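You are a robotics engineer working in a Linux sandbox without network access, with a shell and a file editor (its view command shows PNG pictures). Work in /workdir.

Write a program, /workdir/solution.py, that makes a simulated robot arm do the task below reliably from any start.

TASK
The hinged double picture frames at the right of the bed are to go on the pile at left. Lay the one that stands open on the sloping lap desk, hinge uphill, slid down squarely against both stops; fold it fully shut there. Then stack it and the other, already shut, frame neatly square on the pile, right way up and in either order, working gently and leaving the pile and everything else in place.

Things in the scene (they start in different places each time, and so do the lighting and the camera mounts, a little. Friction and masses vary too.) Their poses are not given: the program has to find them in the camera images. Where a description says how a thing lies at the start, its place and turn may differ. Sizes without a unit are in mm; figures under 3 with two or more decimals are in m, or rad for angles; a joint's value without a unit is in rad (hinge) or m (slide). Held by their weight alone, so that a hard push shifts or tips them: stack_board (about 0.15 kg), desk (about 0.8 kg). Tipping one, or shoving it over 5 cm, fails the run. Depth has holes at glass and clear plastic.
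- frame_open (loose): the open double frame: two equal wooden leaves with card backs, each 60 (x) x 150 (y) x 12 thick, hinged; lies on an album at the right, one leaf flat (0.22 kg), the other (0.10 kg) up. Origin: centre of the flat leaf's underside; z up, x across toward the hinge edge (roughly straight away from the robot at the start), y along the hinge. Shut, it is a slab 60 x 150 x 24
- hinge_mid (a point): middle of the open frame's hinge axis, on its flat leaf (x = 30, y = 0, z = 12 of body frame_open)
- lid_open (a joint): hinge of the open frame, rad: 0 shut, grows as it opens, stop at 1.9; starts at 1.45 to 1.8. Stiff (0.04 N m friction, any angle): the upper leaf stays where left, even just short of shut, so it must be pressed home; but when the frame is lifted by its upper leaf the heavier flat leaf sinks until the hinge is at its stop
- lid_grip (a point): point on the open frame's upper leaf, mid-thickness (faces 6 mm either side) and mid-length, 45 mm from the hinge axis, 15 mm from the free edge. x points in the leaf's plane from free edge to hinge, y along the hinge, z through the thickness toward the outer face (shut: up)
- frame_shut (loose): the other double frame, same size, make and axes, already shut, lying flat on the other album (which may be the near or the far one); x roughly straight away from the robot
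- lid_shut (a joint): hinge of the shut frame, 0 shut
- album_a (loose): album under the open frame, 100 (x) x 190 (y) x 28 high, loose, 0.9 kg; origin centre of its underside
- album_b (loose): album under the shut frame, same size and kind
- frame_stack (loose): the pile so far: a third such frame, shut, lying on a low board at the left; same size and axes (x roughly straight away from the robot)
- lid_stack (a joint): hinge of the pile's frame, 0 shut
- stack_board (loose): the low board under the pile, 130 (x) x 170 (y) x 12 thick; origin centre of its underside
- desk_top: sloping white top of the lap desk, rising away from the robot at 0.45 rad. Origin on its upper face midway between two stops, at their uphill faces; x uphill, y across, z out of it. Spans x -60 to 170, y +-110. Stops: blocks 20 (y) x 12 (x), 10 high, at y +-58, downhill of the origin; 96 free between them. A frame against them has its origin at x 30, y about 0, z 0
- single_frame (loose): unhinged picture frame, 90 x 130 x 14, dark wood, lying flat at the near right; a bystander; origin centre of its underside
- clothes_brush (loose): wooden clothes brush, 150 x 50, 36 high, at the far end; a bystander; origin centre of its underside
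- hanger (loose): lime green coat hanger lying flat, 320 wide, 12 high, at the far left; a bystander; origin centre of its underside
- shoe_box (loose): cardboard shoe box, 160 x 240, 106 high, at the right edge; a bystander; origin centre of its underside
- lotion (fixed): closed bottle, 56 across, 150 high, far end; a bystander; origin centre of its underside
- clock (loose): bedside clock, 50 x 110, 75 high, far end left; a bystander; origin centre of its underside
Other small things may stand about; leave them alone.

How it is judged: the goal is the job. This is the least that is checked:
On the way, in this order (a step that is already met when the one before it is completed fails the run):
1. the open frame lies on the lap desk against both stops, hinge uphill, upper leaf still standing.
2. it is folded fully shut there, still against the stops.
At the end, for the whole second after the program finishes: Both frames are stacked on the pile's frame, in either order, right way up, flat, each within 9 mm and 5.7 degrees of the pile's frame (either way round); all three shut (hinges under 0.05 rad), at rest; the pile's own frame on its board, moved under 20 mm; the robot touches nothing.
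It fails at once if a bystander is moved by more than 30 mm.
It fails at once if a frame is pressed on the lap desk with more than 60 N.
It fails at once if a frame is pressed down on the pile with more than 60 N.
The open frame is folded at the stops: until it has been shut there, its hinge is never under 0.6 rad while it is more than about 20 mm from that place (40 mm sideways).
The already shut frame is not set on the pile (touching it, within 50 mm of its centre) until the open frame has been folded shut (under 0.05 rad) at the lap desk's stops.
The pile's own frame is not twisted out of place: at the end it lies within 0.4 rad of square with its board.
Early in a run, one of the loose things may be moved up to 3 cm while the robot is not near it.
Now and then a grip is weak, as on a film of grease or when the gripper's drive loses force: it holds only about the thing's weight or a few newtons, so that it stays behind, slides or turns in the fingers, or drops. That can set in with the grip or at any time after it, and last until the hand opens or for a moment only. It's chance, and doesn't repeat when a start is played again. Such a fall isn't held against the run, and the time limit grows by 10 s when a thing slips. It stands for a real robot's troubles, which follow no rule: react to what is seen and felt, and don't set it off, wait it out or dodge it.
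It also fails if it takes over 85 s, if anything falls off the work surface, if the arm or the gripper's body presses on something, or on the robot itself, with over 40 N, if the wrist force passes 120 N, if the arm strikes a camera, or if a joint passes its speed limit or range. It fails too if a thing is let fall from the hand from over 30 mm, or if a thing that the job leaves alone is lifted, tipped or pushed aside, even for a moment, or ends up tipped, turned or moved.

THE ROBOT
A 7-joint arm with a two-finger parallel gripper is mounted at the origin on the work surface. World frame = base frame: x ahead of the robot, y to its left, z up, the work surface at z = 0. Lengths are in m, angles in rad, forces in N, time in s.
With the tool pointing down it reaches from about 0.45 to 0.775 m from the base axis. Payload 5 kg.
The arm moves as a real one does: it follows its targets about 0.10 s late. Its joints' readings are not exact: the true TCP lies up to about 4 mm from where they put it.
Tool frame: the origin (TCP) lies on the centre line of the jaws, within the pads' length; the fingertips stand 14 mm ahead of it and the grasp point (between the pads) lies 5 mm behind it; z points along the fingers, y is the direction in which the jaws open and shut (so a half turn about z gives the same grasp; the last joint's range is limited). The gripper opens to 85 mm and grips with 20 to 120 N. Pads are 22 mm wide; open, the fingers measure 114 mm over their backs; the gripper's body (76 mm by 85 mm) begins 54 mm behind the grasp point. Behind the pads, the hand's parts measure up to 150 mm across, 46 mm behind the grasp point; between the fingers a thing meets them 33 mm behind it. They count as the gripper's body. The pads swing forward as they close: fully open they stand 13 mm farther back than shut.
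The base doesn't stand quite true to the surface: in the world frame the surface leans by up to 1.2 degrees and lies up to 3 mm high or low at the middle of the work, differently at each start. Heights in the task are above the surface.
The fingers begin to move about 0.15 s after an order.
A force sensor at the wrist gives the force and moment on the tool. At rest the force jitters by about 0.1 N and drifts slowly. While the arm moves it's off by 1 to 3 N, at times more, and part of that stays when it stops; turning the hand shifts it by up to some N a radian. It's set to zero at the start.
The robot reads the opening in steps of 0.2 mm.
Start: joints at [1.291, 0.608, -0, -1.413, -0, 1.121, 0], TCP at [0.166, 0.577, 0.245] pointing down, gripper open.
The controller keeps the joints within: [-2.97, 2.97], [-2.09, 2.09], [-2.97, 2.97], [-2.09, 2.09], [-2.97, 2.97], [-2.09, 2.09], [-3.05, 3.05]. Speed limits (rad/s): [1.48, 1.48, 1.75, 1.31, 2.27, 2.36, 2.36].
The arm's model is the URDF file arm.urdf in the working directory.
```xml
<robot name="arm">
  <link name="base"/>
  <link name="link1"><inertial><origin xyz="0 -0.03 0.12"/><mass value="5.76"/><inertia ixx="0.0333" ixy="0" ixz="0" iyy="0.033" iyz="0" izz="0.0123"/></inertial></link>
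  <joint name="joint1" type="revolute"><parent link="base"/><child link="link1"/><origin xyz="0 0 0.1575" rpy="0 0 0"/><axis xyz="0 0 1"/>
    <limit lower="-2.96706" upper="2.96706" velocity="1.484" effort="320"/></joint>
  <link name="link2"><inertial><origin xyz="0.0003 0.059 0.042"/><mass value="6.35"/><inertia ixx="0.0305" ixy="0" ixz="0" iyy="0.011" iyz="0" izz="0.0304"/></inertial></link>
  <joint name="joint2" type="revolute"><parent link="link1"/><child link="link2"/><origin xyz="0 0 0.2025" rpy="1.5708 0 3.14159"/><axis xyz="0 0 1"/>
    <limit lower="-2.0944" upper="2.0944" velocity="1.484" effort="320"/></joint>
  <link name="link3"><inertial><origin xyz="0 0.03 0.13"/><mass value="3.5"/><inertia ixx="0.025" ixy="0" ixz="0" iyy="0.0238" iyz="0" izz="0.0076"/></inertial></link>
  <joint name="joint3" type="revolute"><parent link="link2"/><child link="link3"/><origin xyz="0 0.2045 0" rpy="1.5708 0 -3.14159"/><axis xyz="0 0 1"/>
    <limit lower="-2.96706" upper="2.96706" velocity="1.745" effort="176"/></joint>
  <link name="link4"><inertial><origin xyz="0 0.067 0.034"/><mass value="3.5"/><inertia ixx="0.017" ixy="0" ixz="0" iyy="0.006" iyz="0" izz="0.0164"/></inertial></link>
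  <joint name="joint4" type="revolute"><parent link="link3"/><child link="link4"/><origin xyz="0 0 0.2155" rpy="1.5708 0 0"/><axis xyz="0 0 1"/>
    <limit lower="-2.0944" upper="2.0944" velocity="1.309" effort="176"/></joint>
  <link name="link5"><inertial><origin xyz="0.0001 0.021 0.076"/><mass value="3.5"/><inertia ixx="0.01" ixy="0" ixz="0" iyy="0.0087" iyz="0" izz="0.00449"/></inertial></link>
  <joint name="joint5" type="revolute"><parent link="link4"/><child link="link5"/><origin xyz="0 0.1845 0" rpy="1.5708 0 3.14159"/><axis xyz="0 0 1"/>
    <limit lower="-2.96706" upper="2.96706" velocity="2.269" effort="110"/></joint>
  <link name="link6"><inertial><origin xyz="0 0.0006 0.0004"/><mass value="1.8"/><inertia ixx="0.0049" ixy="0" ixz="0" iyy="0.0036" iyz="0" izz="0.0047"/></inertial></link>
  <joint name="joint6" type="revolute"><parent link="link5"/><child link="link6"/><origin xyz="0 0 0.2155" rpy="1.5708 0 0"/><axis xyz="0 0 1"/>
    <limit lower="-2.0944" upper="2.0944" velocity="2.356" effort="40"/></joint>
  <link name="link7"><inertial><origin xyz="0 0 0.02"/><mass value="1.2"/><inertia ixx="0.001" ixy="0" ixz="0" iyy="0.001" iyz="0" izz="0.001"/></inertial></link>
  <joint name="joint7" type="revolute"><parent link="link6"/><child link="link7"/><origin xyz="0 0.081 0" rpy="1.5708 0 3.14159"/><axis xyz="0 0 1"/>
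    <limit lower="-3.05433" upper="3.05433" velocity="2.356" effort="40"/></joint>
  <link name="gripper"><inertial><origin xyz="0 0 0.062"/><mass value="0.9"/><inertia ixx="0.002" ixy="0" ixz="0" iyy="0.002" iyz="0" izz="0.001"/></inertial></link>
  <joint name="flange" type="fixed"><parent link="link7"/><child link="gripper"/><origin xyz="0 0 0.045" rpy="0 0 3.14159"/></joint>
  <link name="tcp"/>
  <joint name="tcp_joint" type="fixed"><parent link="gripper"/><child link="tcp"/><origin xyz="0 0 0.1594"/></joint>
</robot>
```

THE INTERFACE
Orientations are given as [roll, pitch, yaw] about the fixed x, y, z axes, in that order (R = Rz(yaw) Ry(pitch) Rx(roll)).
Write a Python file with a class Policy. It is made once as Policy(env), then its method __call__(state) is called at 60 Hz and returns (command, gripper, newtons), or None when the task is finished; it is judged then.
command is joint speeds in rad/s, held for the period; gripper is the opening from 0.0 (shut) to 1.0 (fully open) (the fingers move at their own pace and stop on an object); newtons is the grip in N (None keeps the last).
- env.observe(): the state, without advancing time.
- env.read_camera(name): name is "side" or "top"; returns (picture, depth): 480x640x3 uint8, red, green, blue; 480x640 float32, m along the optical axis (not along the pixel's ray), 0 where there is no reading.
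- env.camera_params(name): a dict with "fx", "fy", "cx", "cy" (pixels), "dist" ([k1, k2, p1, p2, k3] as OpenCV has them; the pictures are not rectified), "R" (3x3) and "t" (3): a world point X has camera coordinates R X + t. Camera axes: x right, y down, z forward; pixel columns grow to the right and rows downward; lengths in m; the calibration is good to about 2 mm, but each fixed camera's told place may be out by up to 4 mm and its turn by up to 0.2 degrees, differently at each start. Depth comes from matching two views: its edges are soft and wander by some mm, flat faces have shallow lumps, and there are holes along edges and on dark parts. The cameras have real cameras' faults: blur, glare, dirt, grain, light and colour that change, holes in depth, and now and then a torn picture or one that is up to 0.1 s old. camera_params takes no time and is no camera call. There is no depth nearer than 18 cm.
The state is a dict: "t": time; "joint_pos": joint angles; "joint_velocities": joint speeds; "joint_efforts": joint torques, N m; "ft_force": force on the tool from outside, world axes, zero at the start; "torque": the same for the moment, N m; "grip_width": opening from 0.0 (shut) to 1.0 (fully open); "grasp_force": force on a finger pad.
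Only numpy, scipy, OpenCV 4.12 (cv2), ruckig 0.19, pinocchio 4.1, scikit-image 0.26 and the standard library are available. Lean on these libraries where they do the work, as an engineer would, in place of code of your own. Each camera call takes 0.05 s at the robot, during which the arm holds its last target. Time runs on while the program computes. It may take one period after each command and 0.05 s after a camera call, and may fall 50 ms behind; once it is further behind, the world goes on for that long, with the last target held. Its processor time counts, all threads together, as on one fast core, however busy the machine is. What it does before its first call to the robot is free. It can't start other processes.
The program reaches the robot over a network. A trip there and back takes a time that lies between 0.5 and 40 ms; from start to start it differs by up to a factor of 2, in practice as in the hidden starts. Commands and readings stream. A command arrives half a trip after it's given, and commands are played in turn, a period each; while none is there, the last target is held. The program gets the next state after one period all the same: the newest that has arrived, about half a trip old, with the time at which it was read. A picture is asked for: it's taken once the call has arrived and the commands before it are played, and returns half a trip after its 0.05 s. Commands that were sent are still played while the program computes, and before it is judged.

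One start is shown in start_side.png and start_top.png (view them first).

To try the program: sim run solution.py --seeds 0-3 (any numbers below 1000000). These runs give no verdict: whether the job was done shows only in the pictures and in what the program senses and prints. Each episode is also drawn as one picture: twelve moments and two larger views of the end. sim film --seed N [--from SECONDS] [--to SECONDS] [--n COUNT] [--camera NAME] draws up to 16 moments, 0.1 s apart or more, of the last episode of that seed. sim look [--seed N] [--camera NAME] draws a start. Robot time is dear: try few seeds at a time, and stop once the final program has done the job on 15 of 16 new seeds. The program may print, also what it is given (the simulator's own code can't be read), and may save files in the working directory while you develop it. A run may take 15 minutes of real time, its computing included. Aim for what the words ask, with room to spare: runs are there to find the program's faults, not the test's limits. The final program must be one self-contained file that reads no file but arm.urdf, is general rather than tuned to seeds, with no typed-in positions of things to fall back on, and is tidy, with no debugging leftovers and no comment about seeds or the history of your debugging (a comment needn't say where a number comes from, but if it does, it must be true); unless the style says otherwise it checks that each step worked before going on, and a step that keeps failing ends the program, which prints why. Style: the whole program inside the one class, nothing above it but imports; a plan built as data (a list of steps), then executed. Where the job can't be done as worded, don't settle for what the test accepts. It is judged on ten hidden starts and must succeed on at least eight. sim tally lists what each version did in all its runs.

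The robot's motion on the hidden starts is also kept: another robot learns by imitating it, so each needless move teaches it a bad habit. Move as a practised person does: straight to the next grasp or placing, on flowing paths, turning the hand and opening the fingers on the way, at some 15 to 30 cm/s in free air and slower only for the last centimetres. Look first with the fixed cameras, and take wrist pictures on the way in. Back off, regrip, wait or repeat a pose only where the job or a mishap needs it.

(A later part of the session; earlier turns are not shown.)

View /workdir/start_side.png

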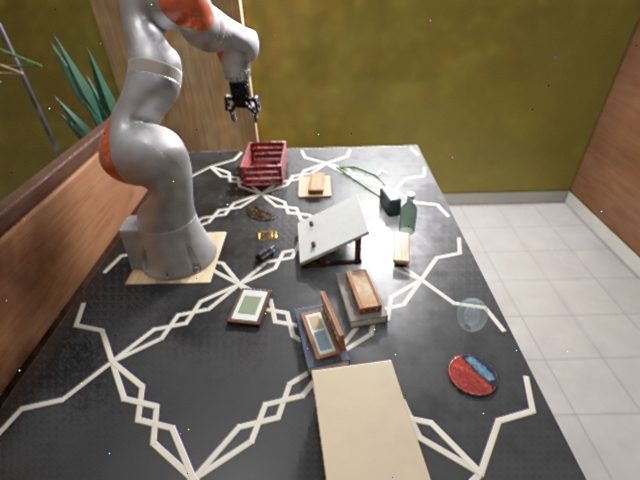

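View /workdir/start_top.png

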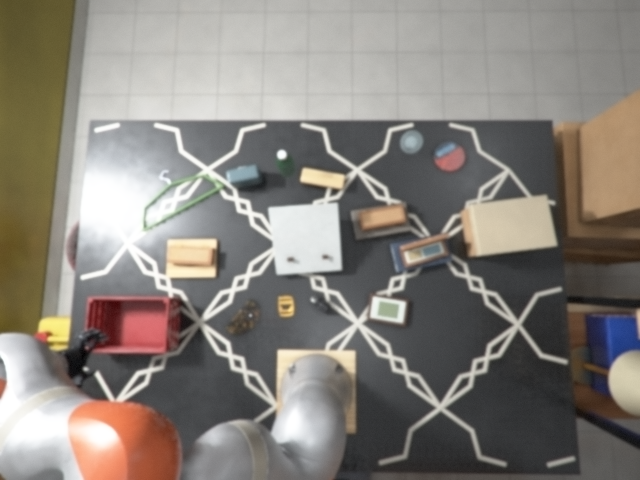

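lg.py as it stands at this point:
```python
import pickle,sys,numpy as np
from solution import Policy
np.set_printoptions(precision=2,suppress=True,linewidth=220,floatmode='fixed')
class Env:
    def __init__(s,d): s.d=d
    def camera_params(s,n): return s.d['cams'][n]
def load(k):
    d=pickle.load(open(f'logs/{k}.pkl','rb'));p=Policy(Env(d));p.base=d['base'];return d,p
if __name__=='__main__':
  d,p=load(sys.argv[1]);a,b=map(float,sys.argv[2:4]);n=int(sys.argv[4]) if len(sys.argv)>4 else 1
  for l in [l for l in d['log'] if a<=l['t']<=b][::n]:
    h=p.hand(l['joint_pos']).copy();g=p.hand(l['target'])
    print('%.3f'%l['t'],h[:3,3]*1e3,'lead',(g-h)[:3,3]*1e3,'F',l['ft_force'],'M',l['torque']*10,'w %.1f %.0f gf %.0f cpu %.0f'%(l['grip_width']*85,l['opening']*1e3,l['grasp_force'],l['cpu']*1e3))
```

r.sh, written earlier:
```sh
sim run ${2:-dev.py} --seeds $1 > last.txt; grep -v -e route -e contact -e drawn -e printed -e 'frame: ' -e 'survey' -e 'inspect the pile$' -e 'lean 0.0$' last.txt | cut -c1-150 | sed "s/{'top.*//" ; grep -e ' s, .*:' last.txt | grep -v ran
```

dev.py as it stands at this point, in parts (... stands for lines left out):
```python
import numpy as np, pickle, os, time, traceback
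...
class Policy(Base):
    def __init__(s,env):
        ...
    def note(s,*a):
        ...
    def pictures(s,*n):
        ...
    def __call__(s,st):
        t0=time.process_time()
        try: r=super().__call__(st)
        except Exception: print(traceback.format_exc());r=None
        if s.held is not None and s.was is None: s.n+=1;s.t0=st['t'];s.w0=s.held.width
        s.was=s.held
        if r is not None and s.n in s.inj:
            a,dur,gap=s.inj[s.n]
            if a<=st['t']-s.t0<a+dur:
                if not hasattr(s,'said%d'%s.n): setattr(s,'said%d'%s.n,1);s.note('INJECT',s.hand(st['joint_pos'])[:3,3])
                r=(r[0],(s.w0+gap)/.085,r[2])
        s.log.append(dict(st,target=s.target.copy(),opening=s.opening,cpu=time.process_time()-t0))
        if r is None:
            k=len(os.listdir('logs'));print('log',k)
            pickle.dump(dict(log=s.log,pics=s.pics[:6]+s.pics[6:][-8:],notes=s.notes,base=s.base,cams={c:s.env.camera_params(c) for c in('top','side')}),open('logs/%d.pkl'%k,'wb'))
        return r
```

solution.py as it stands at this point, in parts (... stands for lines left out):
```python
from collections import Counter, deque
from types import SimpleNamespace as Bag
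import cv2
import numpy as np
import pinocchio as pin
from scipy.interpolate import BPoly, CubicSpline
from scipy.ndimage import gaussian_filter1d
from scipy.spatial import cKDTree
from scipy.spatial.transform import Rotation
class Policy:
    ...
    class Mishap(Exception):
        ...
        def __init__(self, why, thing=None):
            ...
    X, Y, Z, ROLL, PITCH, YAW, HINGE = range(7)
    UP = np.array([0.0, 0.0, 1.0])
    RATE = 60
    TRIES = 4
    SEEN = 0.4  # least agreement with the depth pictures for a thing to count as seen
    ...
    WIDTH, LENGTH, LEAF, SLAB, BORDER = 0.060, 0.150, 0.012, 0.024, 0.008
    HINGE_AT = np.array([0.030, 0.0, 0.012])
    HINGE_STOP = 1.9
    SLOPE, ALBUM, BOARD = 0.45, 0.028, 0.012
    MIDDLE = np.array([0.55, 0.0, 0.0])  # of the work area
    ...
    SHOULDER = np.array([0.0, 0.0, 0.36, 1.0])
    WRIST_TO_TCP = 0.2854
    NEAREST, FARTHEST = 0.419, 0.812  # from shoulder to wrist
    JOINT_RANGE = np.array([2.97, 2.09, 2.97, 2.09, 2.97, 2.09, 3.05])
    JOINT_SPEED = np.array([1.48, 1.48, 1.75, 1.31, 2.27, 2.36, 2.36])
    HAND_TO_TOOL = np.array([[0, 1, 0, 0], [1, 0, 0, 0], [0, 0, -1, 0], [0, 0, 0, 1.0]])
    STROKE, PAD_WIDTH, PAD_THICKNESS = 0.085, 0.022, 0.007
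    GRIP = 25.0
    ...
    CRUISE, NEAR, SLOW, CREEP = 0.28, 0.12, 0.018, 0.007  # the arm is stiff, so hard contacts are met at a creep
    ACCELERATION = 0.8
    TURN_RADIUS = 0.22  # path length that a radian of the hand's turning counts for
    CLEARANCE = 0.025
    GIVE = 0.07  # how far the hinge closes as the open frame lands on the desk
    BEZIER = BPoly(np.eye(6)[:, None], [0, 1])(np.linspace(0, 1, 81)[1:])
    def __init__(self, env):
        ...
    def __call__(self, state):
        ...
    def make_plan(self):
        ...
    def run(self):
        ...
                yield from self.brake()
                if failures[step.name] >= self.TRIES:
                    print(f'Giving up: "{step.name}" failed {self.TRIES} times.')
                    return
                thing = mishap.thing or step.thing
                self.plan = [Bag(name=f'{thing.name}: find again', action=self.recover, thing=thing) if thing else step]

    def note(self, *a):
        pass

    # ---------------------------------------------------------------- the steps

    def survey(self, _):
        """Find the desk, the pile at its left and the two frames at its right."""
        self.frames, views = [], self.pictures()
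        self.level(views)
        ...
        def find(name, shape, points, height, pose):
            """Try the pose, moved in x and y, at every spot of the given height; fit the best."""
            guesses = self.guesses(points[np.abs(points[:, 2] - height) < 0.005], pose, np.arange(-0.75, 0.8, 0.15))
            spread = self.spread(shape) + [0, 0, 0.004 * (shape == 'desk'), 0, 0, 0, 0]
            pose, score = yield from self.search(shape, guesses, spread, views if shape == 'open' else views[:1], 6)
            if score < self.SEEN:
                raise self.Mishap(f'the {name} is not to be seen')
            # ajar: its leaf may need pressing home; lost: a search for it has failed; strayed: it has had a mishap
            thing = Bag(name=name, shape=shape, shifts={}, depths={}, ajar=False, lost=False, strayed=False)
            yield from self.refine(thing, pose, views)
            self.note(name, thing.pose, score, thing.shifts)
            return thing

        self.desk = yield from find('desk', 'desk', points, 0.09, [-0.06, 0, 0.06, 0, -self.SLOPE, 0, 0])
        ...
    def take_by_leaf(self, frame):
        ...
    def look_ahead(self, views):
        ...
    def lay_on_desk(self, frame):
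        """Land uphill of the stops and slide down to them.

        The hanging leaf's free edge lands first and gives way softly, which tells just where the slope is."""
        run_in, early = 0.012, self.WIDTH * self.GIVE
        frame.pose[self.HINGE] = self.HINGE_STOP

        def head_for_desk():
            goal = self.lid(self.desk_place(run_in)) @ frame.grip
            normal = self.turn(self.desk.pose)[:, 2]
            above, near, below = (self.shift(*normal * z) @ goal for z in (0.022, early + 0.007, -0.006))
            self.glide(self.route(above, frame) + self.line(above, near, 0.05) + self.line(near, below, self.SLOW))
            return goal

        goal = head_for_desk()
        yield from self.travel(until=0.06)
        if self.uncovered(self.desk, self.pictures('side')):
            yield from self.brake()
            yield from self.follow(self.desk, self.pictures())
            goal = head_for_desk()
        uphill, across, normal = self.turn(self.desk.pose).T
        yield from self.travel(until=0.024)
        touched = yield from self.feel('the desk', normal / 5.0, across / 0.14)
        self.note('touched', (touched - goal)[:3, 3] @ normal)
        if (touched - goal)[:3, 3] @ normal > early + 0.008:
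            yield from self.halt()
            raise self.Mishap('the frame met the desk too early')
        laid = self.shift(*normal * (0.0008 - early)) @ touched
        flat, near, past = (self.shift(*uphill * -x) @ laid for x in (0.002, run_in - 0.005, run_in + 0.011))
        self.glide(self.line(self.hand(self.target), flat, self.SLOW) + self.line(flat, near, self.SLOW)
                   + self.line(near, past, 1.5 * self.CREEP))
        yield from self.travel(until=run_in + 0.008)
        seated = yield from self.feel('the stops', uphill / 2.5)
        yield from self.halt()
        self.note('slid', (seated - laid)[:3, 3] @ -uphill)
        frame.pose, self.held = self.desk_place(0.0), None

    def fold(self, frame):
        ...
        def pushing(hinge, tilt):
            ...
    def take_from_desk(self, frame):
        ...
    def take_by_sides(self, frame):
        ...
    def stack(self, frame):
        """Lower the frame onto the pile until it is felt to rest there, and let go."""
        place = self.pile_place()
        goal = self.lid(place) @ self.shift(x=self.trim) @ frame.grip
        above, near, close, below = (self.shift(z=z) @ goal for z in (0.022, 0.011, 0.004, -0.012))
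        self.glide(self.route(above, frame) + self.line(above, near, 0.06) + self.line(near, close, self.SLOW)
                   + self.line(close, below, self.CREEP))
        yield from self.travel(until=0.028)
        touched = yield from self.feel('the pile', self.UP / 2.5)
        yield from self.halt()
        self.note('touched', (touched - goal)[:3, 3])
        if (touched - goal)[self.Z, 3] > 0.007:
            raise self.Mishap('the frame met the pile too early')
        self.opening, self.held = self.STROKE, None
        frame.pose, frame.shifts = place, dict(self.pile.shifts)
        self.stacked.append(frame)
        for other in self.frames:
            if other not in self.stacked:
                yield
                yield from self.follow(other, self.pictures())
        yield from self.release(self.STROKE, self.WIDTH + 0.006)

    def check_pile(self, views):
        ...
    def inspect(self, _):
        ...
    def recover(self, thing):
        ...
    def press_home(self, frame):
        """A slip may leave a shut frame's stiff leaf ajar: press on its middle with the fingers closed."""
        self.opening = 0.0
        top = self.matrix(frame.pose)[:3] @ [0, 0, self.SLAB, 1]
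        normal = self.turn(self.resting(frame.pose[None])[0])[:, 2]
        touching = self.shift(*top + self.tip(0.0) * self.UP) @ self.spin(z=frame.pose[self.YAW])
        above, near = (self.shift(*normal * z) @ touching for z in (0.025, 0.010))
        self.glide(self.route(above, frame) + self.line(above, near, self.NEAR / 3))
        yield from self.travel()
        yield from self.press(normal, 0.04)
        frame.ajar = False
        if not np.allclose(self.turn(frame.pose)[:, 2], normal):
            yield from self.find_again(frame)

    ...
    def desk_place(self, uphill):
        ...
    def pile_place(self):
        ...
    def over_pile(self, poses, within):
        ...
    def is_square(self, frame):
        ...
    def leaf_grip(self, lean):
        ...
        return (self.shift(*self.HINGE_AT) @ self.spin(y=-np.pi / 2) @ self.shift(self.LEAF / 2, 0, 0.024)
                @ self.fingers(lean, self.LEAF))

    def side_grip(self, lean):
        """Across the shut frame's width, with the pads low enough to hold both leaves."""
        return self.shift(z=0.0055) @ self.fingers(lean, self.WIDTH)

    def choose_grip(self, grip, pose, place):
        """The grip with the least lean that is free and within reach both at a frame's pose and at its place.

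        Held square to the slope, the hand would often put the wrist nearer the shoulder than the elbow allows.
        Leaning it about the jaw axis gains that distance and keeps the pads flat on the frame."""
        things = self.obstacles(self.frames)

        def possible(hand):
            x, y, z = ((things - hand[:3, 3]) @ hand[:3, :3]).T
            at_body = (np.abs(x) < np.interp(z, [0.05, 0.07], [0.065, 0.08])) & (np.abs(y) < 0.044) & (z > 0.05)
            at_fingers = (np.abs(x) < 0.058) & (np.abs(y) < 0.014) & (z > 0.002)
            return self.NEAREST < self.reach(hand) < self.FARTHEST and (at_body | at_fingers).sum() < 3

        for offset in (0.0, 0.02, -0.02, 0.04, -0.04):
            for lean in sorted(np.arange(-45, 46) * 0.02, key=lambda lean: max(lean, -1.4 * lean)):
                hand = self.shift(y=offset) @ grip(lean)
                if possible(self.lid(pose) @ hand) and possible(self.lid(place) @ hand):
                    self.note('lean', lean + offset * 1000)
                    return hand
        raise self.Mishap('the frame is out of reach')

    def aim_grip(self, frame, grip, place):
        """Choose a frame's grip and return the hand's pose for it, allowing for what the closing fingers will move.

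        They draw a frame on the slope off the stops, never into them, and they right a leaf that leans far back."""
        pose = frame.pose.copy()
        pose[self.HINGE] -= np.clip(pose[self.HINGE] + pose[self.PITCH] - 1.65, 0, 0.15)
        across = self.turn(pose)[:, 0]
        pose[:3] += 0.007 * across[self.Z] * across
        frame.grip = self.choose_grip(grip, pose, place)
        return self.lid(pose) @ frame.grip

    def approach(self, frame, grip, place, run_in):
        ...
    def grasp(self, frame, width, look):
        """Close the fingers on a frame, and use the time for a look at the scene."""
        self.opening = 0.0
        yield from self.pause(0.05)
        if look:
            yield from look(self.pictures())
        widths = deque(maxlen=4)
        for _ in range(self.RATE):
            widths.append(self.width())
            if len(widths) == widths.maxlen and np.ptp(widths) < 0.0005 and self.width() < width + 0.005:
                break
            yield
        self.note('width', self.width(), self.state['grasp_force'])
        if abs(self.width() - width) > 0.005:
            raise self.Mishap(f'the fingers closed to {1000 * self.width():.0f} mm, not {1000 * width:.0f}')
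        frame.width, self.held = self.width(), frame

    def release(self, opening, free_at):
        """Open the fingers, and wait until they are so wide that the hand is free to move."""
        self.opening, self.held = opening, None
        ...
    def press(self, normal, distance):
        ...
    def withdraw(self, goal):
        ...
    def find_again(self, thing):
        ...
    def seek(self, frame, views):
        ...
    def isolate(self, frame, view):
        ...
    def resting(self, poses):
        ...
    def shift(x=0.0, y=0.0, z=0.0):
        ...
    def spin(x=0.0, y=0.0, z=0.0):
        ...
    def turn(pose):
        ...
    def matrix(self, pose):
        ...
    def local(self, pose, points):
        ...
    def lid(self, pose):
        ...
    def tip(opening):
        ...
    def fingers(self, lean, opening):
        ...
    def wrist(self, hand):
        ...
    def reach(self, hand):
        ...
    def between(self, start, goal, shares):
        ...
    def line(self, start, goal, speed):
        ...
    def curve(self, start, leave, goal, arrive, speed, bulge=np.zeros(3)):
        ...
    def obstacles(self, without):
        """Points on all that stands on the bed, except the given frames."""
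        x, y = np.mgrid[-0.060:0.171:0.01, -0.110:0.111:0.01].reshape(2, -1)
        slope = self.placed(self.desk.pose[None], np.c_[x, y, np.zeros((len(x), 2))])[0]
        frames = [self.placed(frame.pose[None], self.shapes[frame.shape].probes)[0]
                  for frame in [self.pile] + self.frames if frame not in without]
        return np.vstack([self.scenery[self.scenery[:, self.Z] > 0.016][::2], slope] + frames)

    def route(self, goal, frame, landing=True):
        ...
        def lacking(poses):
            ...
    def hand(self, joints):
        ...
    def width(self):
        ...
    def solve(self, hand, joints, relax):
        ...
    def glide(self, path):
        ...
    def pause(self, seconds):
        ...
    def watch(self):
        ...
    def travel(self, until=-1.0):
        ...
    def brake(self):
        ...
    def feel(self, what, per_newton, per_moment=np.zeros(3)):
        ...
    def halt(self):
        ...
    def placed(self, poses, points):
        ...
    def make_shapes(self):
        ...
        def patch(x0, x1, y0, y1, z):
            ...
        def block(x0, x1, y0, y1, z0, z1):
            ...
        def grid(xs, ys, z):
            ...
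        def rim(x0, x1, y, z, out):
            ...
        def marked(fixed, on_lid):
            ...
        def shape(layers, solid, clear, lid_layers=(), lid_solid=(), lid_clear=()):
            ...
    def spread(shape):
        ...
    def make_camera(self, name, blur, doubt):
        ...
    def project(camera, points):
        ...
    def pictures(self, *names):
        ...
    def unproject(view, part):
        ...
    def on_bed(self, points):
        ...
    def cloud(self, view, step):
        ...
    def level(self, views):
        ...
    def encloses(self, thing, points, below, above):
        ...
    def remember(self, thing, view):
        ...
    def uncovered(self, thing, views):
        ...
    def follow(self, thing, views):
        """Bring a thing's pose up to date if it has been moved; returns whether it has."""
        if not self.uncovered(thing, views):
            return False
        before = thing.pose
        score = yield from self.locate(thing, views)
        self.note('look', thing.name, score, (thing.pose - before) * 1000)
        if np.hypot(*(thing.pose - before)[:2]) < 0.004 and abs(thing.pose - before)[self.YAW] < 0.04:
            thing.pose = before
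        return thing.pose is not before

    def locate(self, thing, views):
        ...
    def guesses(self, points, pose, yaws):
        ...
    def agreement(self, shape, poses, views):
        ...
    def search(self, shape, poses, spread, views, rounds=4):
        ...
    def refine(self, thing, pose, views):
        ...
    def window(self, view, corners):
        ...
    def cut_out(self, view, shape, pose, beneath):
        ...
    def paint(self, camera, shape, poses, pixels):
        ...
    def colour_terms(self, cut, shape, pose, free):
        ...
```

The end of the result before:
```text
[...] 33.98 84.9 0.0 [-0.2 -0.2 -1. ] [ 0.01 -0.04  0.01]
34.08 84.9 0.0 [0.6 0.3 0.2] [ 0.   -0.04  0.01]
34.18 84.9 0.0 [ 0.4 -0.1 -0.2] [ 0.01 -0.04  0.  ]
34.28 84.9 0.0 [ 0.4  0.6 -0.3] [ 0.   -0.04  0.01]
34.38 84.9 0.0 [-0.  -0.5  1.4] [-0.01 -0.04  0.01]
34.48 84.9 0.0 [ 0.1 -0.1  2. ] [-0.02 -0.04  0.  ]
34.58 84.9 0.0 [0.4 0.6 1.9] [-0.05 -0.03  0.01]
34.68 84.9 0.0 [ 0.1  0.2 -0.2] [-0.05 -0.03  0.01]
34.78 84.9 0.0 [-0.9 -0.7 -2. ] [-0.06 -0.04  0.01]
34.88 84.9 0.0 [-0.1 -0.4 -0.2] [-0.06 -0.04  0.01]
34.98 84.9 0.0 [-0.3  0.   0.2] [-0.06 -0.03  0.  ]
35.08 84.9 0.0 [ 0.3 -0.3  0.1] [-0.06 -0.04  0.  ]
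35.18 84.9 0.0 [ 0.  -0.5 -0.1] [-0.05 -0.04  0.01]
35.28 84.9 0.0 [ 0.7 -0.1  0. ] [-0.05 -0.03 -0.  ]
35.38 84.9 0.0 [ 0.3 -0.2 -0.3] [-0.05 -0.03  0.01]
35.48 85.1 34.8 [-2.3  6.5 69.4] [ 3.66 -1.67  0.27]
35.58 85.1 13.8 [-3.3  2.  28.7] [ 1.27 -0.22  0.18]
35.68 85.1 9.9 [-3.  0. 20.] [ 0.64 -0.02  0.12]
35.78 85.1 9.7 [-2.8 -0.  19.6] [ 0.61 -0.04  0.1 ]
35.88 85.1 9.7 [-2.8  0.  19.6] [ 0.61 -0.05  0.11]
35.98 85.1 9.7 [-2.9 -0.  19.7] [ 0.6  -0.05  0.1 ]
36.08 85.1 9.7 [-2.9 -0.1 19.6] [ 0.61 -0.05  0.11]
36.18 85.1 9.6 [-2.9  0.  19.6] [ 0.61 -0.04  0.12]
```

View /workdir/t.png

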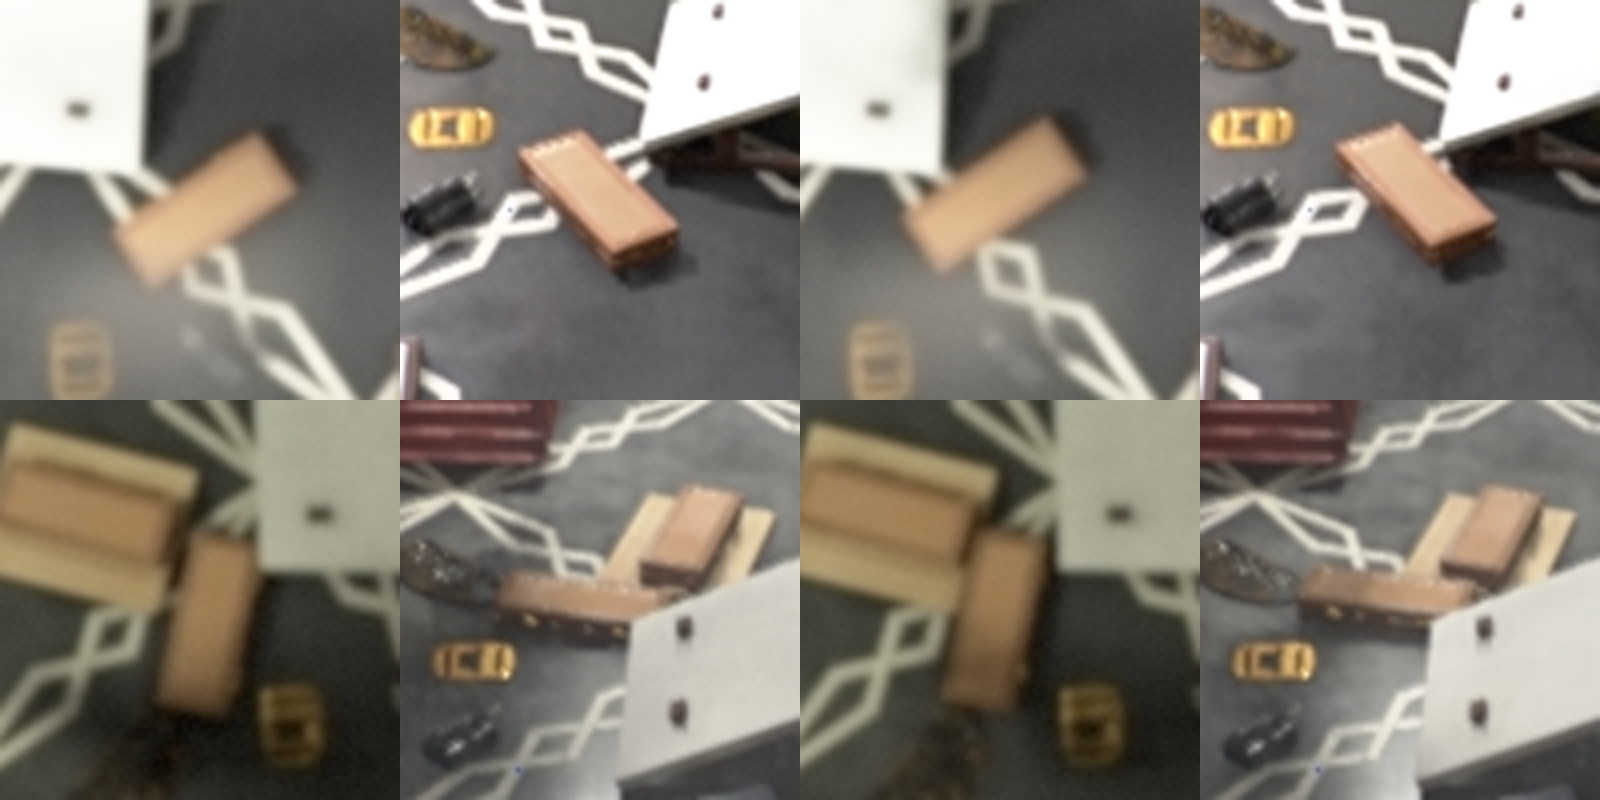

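```bash
cd /workdir && cat > marg.py <<'E'
from lg import *
import glob
for k in range(2,len(glob.glob('logs/*'))):
    try: d,p=load(k)
    except Exception: continue
    L=d['log'];t=np.array([l['t'] for l in L]);W=np.array([np.r_[l['ft_force'],l['torque']] for l in L])
    N=d['notes'];out=[]
    for i,(tt,a) in enumerate(N):
        if a[0]=='contact' and i+1<len(N):
            b=N[i+1][1];j=np.flatnonzero(t==tt)[0]
            def stat(m,w): return (W[m]-np.median(W[m-13:m-6],0))@w
            if b[0]=='touched' and np.ndim(b[1]):
                gz=p.hand(L[j]['joint_pos'])[2,3]-b[1][2]
                ms=range(j-150,j-3);z=np.array([p.hand(L[m]['target'])[2,3]-gz for m in ms]);s=np.array([stat(m,np.r_[0,0,1,0,0,0]) for m in ms])
                out.append('pile %.1f/%.1f/%.1f'%(s[(z<.016)&(z>=.010)].max(initial=0),s[(z<.010)&(z>=.008)].max(initial=0),s[z<.008].max(initial=0)))
            elif b[0]=='pressed':
                n=np.r_[-np.sin(.45),0,np.cos(.45),0,0,0];out.append('fold %.1f'%max(stat(m,n) for m in range(j-25,j-4)))
            elif b[0]=='slid':
                n=np.r_[np.cos(.45),0,np.sin(.45),0,0,0];out.append('stops %.1f (%.1f)'%(max(stat(m,n) for m in range(j-20,j-6)),b[1]*1e3))
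            elif b[0]=='touched': out.append('desk (%.1f)'%(b[1]*1e3))
    print(k,' | '.join(out))
E
python marg.py
```

```text
2 desk (4.6) | stops -0.0 (9.3) | fold 0.7 | pile 0.7/0.4/0.3 | pile 0.0/1.0/0.7
3 desk (6.8) | stops 0.3 (16.0) | fold 0.5 | pile 0.7/1.0/0.6 | pile 0.7/0.5/0.3
4 desk (6.6) | stops 0.3 (15.9) | fold 0.6 | pile 2.0/0.0/0.8 | pile 0.0/0.3/0.6
5 desk (6.7) | stops 0.1 (11.4) | fold 1.4 | pile 1.2/0.3/0.9 | pile 0.9/0.0/0.7
6 desk (4.0) | stops 0.5 (11.1) | fold 0.5 | pile 2.3/0.0/0.7 | pile 0.9/0.0/1.0
7 desk (7.0) | stops 0.2 (13.4) | fold 0.2 | pile 1.8/0.0/0.8 | pile 0.5/0.0/1.2
8 desk (4.1) | stops 0.7 (12.3) | fold 0.8 | pile 1.4/1.1/0.8 | pile 0.3/0.4/0.6
9 desk (5.7) | stops 0.4 (10.5) | fold 0.4 | pile 1.1/0.7/0.9 | pile 2.3/0.9/0.6
10 desk (5.7) | stops 0.3 (12.6) | fold 0.3 | pile 1.4/0.2/0.7 | pile 0.6/0.0/1.3
11 desk (6.1) | stops 0.4 (10.5) | fold 0.2 | pile 1.2/1.4/0.6 | pile 0.9/0.6/1.3 | pile 0.7/0.5/0.9
12 desk (4.3) | stops 0.2 (13.1) | fold 0.7 | pile 1.5/0.3/0.5 | pile 0.1/0.0/1.1
13 desk (7.4) | stops 0.5 (12.3) | fold 0.5 | pile 0.8/0.8/0.8 | pile 1.1/0.2/0.8
14 
15 
16 desk (-0.3) | stops 0.6 (12.3) | fold 0.6
17 desk (6.5) | stops 0.4 (14.8) | fold 0.3
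19 desk (20.3) | desk (4.7) | stops 0.3 (7.7) | fold 0.4 | pile 1.9/1.2/0.5 | pile 1.2/1.3/1.0
20 desk (10.2) | desk (3.2) | stops 0.1 (8.5) | fold 0.8 | pile 1.5/1.2/0.5 | pile 0.0/0.5/0.5
21 desk (22.8) | desk (3.8) | stops 0.4 (11.8) | fold 0.6 | pile 1.5/0.6/1.1 | pile 1.3/1.2/0.7
22 desk (5.1) | stops 0.1 (12.5) | fold 0.6 | pile 1.1/0.4/0.6 | pile 0.7/1.2/0.6
23 desk (7.7) | stops 0.3 (14.2) | fold 0.7 | pile 1.1/1.2/1.0 | pile 0.2/0.5/1.1
24 desk (5.7) | stops 0.2 (8.0) | fold 0.5 | pile 0.8/0.5/0.9 | pile 1.0/0.1/0.5
25 desk (3.0) | stops 0.2 (12.3) | fold 0.7 | pile 2.1/0.0/0.0 | pile 0.7/0.5/12.3 | pile 1.3/0.2/1.1
26 desk (5.3) | stops 0.2 (12.1) | fold 0.9
```

```bash
cd /workdir && python - <<'E'
s=open('work.py').read()
def rep(a,b):
    global s
    assert s.count(a)==1,(s.count(a),a)
    s=s.replace(a,b)
rep('''        yield from self.travel(until=0.028)
        touched = yield from self.feel('the pile', self.UP / 2.5)
''','''        yield from self.travel(until=0.021)  # feel only after the braking, which itself makes a step in the force
        touched = yield from self.feel('the pile', self.UP / 3.0)
''')
rep('''        yield from self.press(normal, 0.04)
        frame.ajar = False
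''','''        yield from self.press(normal, 0.04)
        self.glide(self.line(self.hand(self.target), above, self.NEAR))
        yield from self.travel()
        frame.ajar = False
''')
rep('''        return np.vstack([self.scenery[self.scenery[:, self.Z] > 0.016][::2], slope] + frames)
''','''        return np.vstack([np.maximum(self.scenery[::2], [-np.inf, -np.inf, 0.022]), slope] + frames)
''')
rep('''        """Points on all that stands on the bed, except the given frames."""
''','''        """Points on all that stands on the bed, except the given frames.

        Low things count as higher than they are, since the pads swing down as they close."""
''')
rep('''    def choose_grip(self, grip, pose, place):''','''    def choose_grip(self, grip, pose, place, misses):''')
rep('''        Leaning it about the jaw axis gains that distance and keeps the pads flat on the frame."""''',
'''        Leaning it about the jaw axis gains that distance and keeps the pads flat on the frame.
        After each miss, another spot along the frame is tried first."""''')
rep('''        for offset in (0.0, 0.02, -0.02, 0.04, -0.04):''','''        for offset in np.roll([0.0, 0.018, -0.018, 0.035, -0.035], -misses):''')
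rep('''self.choose_grip(grip, pose, place)''','''self.choose_grip(grip, pose, place, frame.misses)''')
rep('''            # ajar: its leaf may need pressing home; lost: a search for it has failed; strayed: it has had a mishap
            thing = Bag(name=name, shape=shape, shifts={}, depths={}, ajar=False, lost=False, strayed=False)
''','''            thing = Bag(name=name, shape=shape, shifts={}, depths={},
                        ajar=False,  # its leaf may need pressing home
                        lost=False,  # a search for it has failed
                        strayed=False,  # it has had a mishap
                        misses=0)  # how often in a row the fingers have failed to close on it
''')
rep('''        if abs(self.width() - width) > 0.005:
            raise self.Mishap(f'the fingers closed to {1000 * self.width():.0f} mm, not {1000 * width:.0f}')
        frame.width, self.held = self.width(), frame
''','''        if abs(self.width() - width) > 0.005:
            frame.misses += 1
            raise self.Mishap(f'the fingers closed to {1000 * self.width():.0f} mm, not {1000 * width:.0f}')
        if self.state['grasp_force'] < self.GRIP / 3:
            raise self.Mishap('the grip is too weak')
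        frame.width, frame.misses, self.held = self.width(), 0, frame
''')
open('work.py','w').write(s)
E
grep -h "width 0" last.txt l2?.txt | head -20; python - <<'E'
import pickle,glob
for k in range(len(glob.glob('logs/*'))):
    try: d=pickle.load(open('logs/%d.pkl'%k,'rb'))
    except Exception: continue
    print(k,[round(a[2],1) for t,a in d['notes'] if a[0]=='width'],end=' ')
E
cat fuzz.py | head -70; cat fz0.txt | tail -5
```

```text
    5.38 width 0.0116 27.8173
    13.63 width 0.0591 28.6936
    26.61 width 0.0811 35.7825
    33.06 width 0.0821 37.2613
    39.47 width 0.083 39.3693
    45.88 width 0.0829 39.3084
    5.95 width 0.0116 29.5205
    14.31 width 0.0593 26.1057
    22.63 width 0.0593 25.1364
    41.33 width 0.0593 25.8435
    6.01 width 0.0116 24.8386
    14.90 width 0.0116 28.5416
    23.38 width 0.0591 27.1809
    45.44 width 0.0593 27.9428
    51.59 width 0.0593 27.9395
    5.38 width 0.0116 27.8173
    13.63 width 0.0591 28.6936
    26.61 width 0.0811 35.7825
    33.06 width 0.0821 37.2613
    39.47 width 0.083 39.3693
0 [44.9] 1 [28.1, 27.8] 2 [27.8, 29.5, 26.4] 3 [24.3, 26.6, 26.8] 4 [24.2, 26.7, 26.8] 5 [29.6, 27.0, 27.9] 6 [29.2, 28.4, 26.5] 7 [24.7, 28.9, 26.5] 8 [24.1, 26.9, 27.7] 9 [26.3, 26.4, 27.2] 10 [29.1, 27.1, 26.5] 11 [25.5, 28.1, 24.1, 26.5] 12 [29.6, 28.9, 25.9] 13 [30.6, 26.5, 25.5] 14 [27.6] 15 [24.6] 16 [30.4, 28.6, 26.1] 17 [27.9, 29.2, 28.7] 19 [28.9, 26.3, 27.0, 26.5] 20 [29.4, 25.4, 26.6, 27.5] 21 [25.2, 27.2, 26.7, 26.6] 22 [29.4, 27.3, 26.4] 23 [28.5, 27.3, 27.9] 24 [29.5, 26.1, 25.1, 25.8] 25 [24.8, 28.5, 27.2, 27.9, 27.9] 26 [27.8, 28.7, 35.8, 37.3, 39.4, 39.3] import os;os.environ['OPENBLAS_NUM_THREADS']='1'
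import sys;k0=int(sys.argv[1]);sys.argv=sys.argv[:1]
exec(open('fake.py').read().split('V=len')[0]);V=False
from types import SimpleNamespace as Bag
class F(P):
    def note(s,*a):
        if a[0]=='lean': s.leans.append(round(a[1],2))
    def pictures(s,*a): return []
    def survey(s,_):
        u=s.rng.uniform;T=lambda n,sh,p:Bag(name=n,shape=sh,pose=np.array(p,float),shifts={},ajar=False,strayed=False)
        s.base[:3,:3]=s.spin(*u(-.015,.015,2))[:3,:3];s.base[:3,3]=s.MIDDLE-s.base[:3,:3]@s.MIDDLE
        s.desk=T('d','desk',[u(.39,.59),u(-.1,.17),.054,0,-.45,u(-.17,.17),0]);dy=s.desk.pose[1]
        s.pile=T('p','pile',[u(.36,.62),max(dy+.21,u(.22,.47)),.012,0,0,u(-.5,.5),0])
        while np.hypot(*s.pile.pose[:2])<.48: s.pile.pose[0]+=.02
        while np.hypot(*s.pile.pose[:2])>.71: s.pile.pose[:2]*=.98
        while 1:
            a=[u(.29,.5),u(-.43,min(-.19,dy-.22))];b=[u(.48,.67),u(-.43,min(-.19,dy-.22))]
            if np.hypot(*a)>.445 and b[0]-a[0]>.13 and np.hypot(*b)<.72:break
        if u()<.5:a,b=b,a
        s.frames=[T('o','open',[*a,.028,0,0,u(-.65,.65),u(1.45,1.8)]),T('s','shut',[*b,.028,0,0,u(-.6,.6),0])]
        s.desc=[t.pose[[0,1,5,6]].round(2) for t in [s.desk,s.pile]+s.frames]
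        s.scenery=np.array([[2,2,.1]]*2);s.plan=s.make_plan();yield
    def recover(s,t):
        s.bad=True;s.plan=[];yield
e=Env(0);worst=np.zeros(7);acc=0;tt=0;bad=0
for k in range(k0,k0+60):
    p=F(e);p.rng=np.random.default_rng(k);p.leans=[];p.bad=False;q=e.d['state']['joint_pos'].copy();t=0;w=1;Q=[];U=[]
    for i in range(4000):
        r=p(dict(t=t,joint_pos=q,ft_force=np.zeros(3),torque=np.zeros(3),grip_width=w,grasp_force=40))
        if r is None:break
        q=q+r[0]/60;t+=1/60;Q.append(q);U.append(r[0])
        lo=(.012 if p.frames and p.frames[0].shape=='open' else .06)/.085 if r[1]==0 else 0
        w=max(w+np.clip(r[1]-w,-.025,.025),lo)
    a=np.abs(np.diff(U,axis=0)).max()*60
    if p.bad or a>12 or max(np.abs(p.leans),default=0)>.84: print(k,'BAD' if p.bad else '',round(a,1),[float(x) for x in p.leans],*p.desc)
    bad+=p.bad;worst=np.maximum(worst,np.abs(Q).max(0));tt=max(tt,t)
print('bad',bad,worst,tt)
30 BAD 4.2 [0.24] [0.41 0.06 0.1  0.  ] [ 0.59  0.3  -0.39  0.  ] [ 0.37 -0.29 -0.14  1.62] [ 0.53 -0.28  0.32  0.  ]
37  6.8 [0.12, -39.32, 0.0] [ 0.4   0.09 -0.06  0.  ] [ 0.48  0.47 -0.44  0.  ] [ 0.64 -0.26 -0.48  1.7 ] [ 0.33 -0.4  -0.37  0.  ]
39  7.0 [-0.16, 0.86, 0.0] [ 0.42 -0.02  0.03  0.  ] [ 0.57  0.26 -0.27  0.  ] [ 0.63 -0.3  -0.35  1.53] [ 0.49 -0.3  -0.02  0.  ]
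58  7.2 [0.0, 40.88, 0.0] [ 0.44 -0.04  0.12  0.  ] [ 0.4   0.3  -0.36  0.  ] [ 0.4  -0.28 -0.1   1.54] [ 0.58 -0.39  0.07  0.  ]
bad 1 [1.313 1.514 0.873 2.076 0.979 1.975 2.818] 29.316666666666283
```

```bash
cd /workdir && sed -i 's/ajar=False,strayed=False)/ajar=False,strayed=False,misses=0)/' fuzz.py && cp work.py solution.py && (for k in 0 100; do python fuzz.py $k > fz$k.txt & done; wait; tail -n 6 fz0.txt fz100.txt); echo '{3:(1.6,0.4,.02)}' > inject.txt && bash r.sh 22-22 && cp last.txt l22.txt; echo '{2:(0.9,0.4,.02)}' > inject.txt && bash r.sh 24-24; cp last.txt l24.txt; echo '{}' > inject.txt
```

```text
==> fz0.txt <==
The o is stacked: +0.0 mm across, +0.0 mm along, +0.0 degrees.
The s is stacked: +0.0 mm across, +0.0 mm along, +0.0 degrees.
58  7.2 [0.0, 35.88, 0.0] [ 0.44 -0.04  0.12  0.  ] [ 0.4   0.3  -0.36  0.  ] [ 0.4  -0.28 -0.1   1.54] [ 0.58 -0.39  0.07  0.  ]
The o is stacked: +0.0 mm across, +0.0 mm along, +0.0 degrees.
The s is stacked: +0.0 mm across, +0.0 mm along, +0.0 degrees.
bad 2 [1.313 1.468 0.874 2.076 0.979 1.927 2.818] 29.316666666666283

==> fz100.txt <==
The s is stacked: +0.0 mm across, +0.0 mm along, +0.0 degrees.
The o is stacked: +0.0 mm across, +0.0 mm along, +0.0 degrees.
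The s is stacked: +0.0 mm across, +0.0 mm along, +0.0 degrees.
The o is stacked: +0.0 mm across, +0.0 mm along, +0.0 degrees.
The s is stacked: +0.0 mm across, +0.0 mm along, +0.0 degrees.
bad 1 [1.415 1.316 0.946 2.076 1.099 1.737 2.844] 29.499999999999606
seed 22: ran (42.36 s, 0.26 s of it while the program computed)
  peaks (forces smoothed over 0.04 s; joint_speed as a share of its limit): {'wrist_N': 24.67, 'joint_speed': 0.68}
    0.26 desk [ 0.4796  0.1699  0.0519  0.     -0.45   -0.0776  0.    ] 0.9509 
    0.39 open frame [ 0.5652 -0.3549  0.028   0.      0.     -0.0443  1.5091] 0.6799 
    0.53 shut frame [ 0.3755 -0.388   0.028   0.      0.     -0.1264  0.    ] 0.9093 
    0.66 pile [0.5363 0.4005 0.012  0.     0.     0.0063 0.    ] 0.8769 
    5.77 look desk 0.9373 [ 19.0495  -5.3772   0.       0.       0.     -14.511    0.    ]
    5.95 width 0.0116 29.5205
    9.48 touched 0.0057
    10.27 slid 0.008
    12.73 pressed -0.0 0.2592 [ 0.0029 -0.0003  0.0014]
    14.31 width 0.0593 26.1057
    17.88 touched [-0.0001 -0.0001 -0.003 ]
    22.53 stacked 0.814 [-0.0039 -0.0034  0.024 ] 0.0003
    22.63 width 0.0593 25.1364
    24.23 INJECT [ 0.4374 -0.0888  0.1309]
    27.91 flat 0.8538 [ 0.4056 -0.0018  0.      0.      0.      0.5976  0.    ]
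    28.12 tilted 0.8757 [ 0.4062 -0.0009 -0.0037 -0.0092 -0.1752  0.598   0.    ]
    28.23 refined [ 0.4054 -0.0015  0.      0.      0.      0.599   0.    ]
    33.42 lean -0.06
    35.47 stacked 0.8113 [-0.0043 -0.0033  0.024 ] 0.0104
    35.57 width 0.0591 26.5256
    39.15 touched [-0.0001 -0.0001  0.0001]
    40.98 stacked 0.7558 [-0.0024 -0.0007  0.048 ] 0.0004
    The open frame is stacked: -4.3 mm across, -3.3 mm along, +0.6 degrees.
    The shut frame is stacked: -2.4 mm across, -0.7 mm along, +0.0 degrees.
    log 27
1 run
    25.0 s, shut frame: set on the pile: the frame slipped from the fingers
seed 24: ran (67.47 s, 0.88 s of it while the program computed)
  peaks (forces smoothed over 0.04 s; joint_speed as a share of its limit): {'wrist_N': 68.21, 'joint_speed': 0.7}
    0.28 desk [ 0.4725  0.0539  0.0571  0.     -0.45   -0.013   0.    ] 0.9495 
    0.41 open frame [ 0.5074 -0.1826  0.028   0.      0.      0.5387  1.6584] 0.7403 
    0.54 shut frame [ 0.3148 -0.3424  0.028   0.      0.     -0.3801  0.    ] 0.8643 
    0.68 pile [ 0.4592  0.2926  0.012   0.      0.     -0.2536  0.    ] 0.9357 
    5.17 look desk 0.4907 [ -9.2602 -26.594    0.       0.       0.      -0.1141   0.    ]
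    5.33 width 0.0116 29.312
    8.31 touched 0.0038
    9.64 slid 0.0137
    11.88 pressed 0.0022 0.3792 [-0.0018  0.     -0.0009]
    11.88 lean 0.56
    14.08 width 0.0591 27.4818
    14.98 INJECT [0.4793 0.07   0.1636]
    19.17 flat 0.7779 [0.3628 0.1814 0.     0.     0.     1.2897 0.    ]
    19.43 tilted 0.7908 [ 0.3607  0.1821 -0.002  -0.0338 -0.0322  1.2502  0.    ]
    19.52 refined [0.3699 0.1841 0.     0.     0.     1.2805 0.    ]
    23.99 lean -0.5
    27.18 width 0.0744 32.9217
    29.91 flat 0.7331 [0.3651 0.1841 0.     0.     0.     1.3013 0.    ]
    30.11 tilted 0.7468 [ 0.3636  0.1826 -0.0007 -0.012  -0.0819  1.2966  0.    ]
    30.21 refined [0.3718 0.1851 0.     0.     0.     1.2766 0.    ]
    30.21 lean 17.9
    33.56 width 0.0764 31.9525
    36.08 flat 0.7248 [0.3618 0.1881 0.     0.     0.     1.3612 0.    ]
    36.27 tilted 0.7213 [ 0.3622  0.1872 -0.0003 -0.0086 -0.0011  1.348   0.    ]
    36.37 refined [0.3701 0.1878 0.     0.     0.     1.284  0.    ]
    36.37 lean 34.84
    39.02 width 0.0598 23.6328
    42.50 touched [-0.0001 -0.      0.0009]
    46.77 stacked 0.8851 [-0.0041  0.0082  0.024 ] -0.0452
    48.89 flat 0.8515 [ 0.457   0.3006  0.036   0.      0.     -0.3095  0.    ]
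    49.12 tilted 0.8826 [ 0.4571  0.2984  0.0322  0.0451 -0.0469 -0.3466  0.    ]
    49.23 refined [ 0.4575  0.3019  0.036   0.      0.     -0.3014  0.    ]
    53.51 width 0.0593 30.4893
    55.59 touched [-0.0001 -0.0001  0.0002]
    59.75 stacked 0.8837 [-0.001   0.0005  0.024 ] -0.0032
    59.83 width 0.0593 26.406
    64.18 touched [-0.0001 -0.      0.    ]
    66.05 stacked 0.8613 [-0.001   0.0003  0.048 ] -0.0164
    The open frame is stacked: -1.0 mm across, +0.5 mm along, -0.2 degrees.
    The shut frame is stacked: -1.0 mm across, +0.3 mm along, -0.9 degrees.
    log 28
1 run
    15.8 s, open frame: set on the pile: the frame slipped from the fingers
    27.2 s, open frame: take by the sides: the fingers closed to 74 mm, not 60
    33.6 s, open frame: take by the sides: the fingers closed to 76 mm, not 60
    46.8 s, shut frame: take by the sides: the open frame lies askew on the pile
```

```bash
cd /workdir && cat > strip.py <<'E'
import re
s=open('work.py').read()
s=s.replace("    def note(self, *a):\n        pass\n\n","")
s=re.sub(r"^ *self\.note\(.*\)\n","",s,flags=re.M)
for a,b in [("seated = yield from self.feel('the stops'","yield from self.feel('the stops'"),
            ("        before = thing.pose\n        score = yield from self.locate(thing, views)\n","        before = thing.pose\n        yield from self.locate(thing, views)\n")]:
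    assert s.count(a)==1,a
    s=s.replace(a,b)
assert 'note' not in s
open('solution.py','w').write(s)
E
python strip.py; python -m pyflakes solution.py 2>&1 | head; awk 'length>120{print FILENAME": "FNR}' solution.py; wc -l solution.py; python - <<'E'
import ast
t=ast.parse(open('solution.py').read())
print([type(n).__name__ for n in t.body])
src=open('solution.py').read()
for f in ast.walk(t):
    if isinstance(f,ast.FunctionDef):
        st={n.id for n in ast.walk(f) if isinstance(n,ast.Name) and isinstance(n.ctx,ast.Store)}|{a.arg for a in f.args.args}
        ld={n.id for n in ast.walk(f) if isinstance(n,ast.Name) and isinstance(n.ctx,ast.Load)}
        u=st-ld-{'_','self'}
        if u: print(f.name,u)
        if src.count('.'+f.name)==0: print('unused',f.name)
import re
for c in set(re.findall(r'\b[A-Z][A-Z_]{2,}\b',src)):
    if src.count(c)<2: print('const',c)
E
```

```bash
cd /workdir && sim run solution.py --seeds 100-103
```

```text
1087 solution.py
['ImportFrom', 'ImportFrom', 'Import', 'Import', 'Import', 'ImportFrom', 'ImportFrom', 'ImportFrom', 'ImportFrom', 'ClassDef']
unused __call__
unused head_for_desk
unused pushing
unused possible
unused lacking
unused patch
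unused block
unused grid
unused rim
unused marked
const INTER_NEAREST
const LOCAL_WORLD_ALIGNED
const ROLL
```

```text
seed 100: ran (29.34 s)
  peaks (forces smoothed over 0.04 s; joint_speed as a share of its limit): {'wrist_N': 11.1, 'joint_speed': 0.43}
  printed:
    The open frame is stacked: -4.7 mm across, -2.4 mm along, -0.4 degrees.
    The shut frame is stacked: -3.8 mm across, +0.1 mm along, -1.5 degrees.
seed 101: ran (30.07 s, 0.05 s of it while the program computed)
  peaks (forces smoothed over 0.04 s; joint_speed as a share of its limit): {'wrist_N': 8.37, 'joint_speed': 0.7}
  printed:
    The open frame is stacked: -3.1 mm across, -2.2 mm along, -0.6 degrees.
    The shut frame is stacked: -3.2 mm across, +4.9 mm along, -0.0 degrees.
seed 102: ran (30.63 s, 0.06 s of it while the program computed)
  peaks (forces smoothed over 0.04 s; joint_speed as a share of its limit): {'wrist_N': 9.5, 'joint_speed': 0.7}
  printed:
    The open frame is stacked: -2.0 mm across, -2.7 mm along, +1.0 degrees.
    The shut frame is stacked: -0.5 mm across, +0.6 mm along, +1.2 degrees.
seed 103: ran (43.45 s, 0.21 s of it while the program computed)
  peaks (forces smoothed over 0.04 s; joint_speed as a share of its limit): {'wrist_N': 10.33, 'joint_speed': 0.7}
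  printed:
    14.5 s, open frame: take from the desk: the pile has been moved
    31.1 s, shut frame: take by the sides: the open frame lies askew on the pile
    The open frame is stacked: -3.5 mm across, -2.6 mm along, -2.2 degrees.
    The shut frame is stacked: -1.2 mm across, -2.3 mm along, -0.8 degrees.
seed 100 drawn, picture: /workdir/pics/film_44_100.png
seed 101 drawn, picture: /workdir/pics/film_44_101.png
seed 102 drawn, picture: /workdir/pics/film_44_102.png
seed 103 drawn, picture: /workdir/pics/film_44_103.png
4 run
```

View /workdir/pics/film_44_103.png

```bash
cd /workdir && bash r.sh 103-103
```

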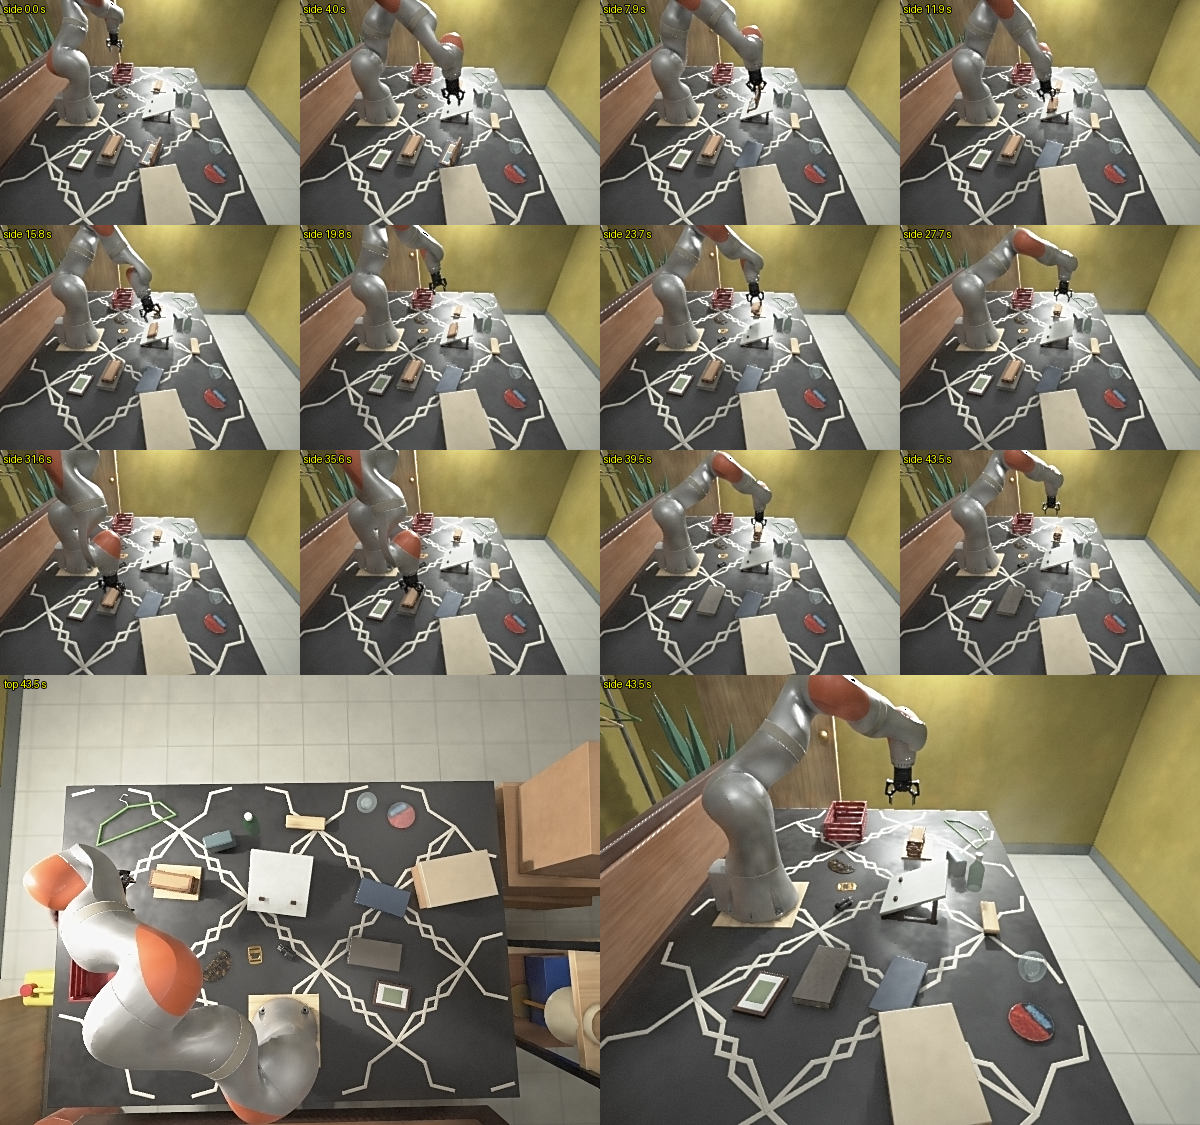

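```text
seed 103: ran (35.97 s, 0.32 s of it while the program computed)
  peaks (forces smoothed over 0.04 s; joint_speed as a share of its limit): {'wrist_N': 10.15, 'joint_speed': 0.7}
    0.35 desk [ 0.4935  0.0328  0.0532  0.     -0.45   -0.1395  0.    ] 0.9749 
    0.48 open frame [ 0.4813 -0.3705  0.028   0.      0.     -0.3528  1.4529] 0.7171 
    0.62 shut frame [ 0.278  -0.3233  0.028   0.      0.     -0.2146  0.    ] 0.8115 
    0.75 pile [ 0.5477  0.4024  0.012   0.      0.     -0.1741  0.    ] 0.8925 
    5.91 look desk 0.9522 [-12.7911 -10.2581   0.       0.       0.       2.263    0.    ]
    6.09 width 0.0116 29.2493
    9.27 touched 0.0056
    10.40 slid 0.0115
    12.75 pressed 0.0008 0.2992 [-0.0003 -0.     -0.0001]
    12.75 lean 0.34
    14.69 width 0.0591 27.6432
    18.49 touched [-0.     -0.0001 -0.0006]
    23.23 stacked 0.8078 [-0.0051 -0.0051  0.024 ] 0.0071
    25.47 flat 0.7601 [ 0.5431  0.4006  0.036   0.      0.     -0.1815  0.    ]
    25.68 tilted 0.7722 [ 0.5431  0.4013  0.0317 -0.0047 -0.0153 -0.1957  0.    ]
    25.78 refined [ 0.5432  0.4009  0.036   0.      0.     -0.1718  0.    ]
    27.65 stacked 0.7404 [-0.0049 -0.0033  0.024 ] 0.0051
    27.75 width 0.0593 26.4199
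    32.73 touched [-0.0001 -0.0001 -0.0013]
    34.60 stacked 0.8071 [-0.0003 -0.0025  0.048 ] 0.014
    The open frame is stacked: -4.9 mm across, -3.3 mm along, +0.3 degrees.
    The shut frame is stacked: -0.3 mm across, -2.5 mm along, +0.8 degrees.
    log 29
1 run
    23.2 s, shut frame: take by the sides: the open frame lies askew on the pile
```

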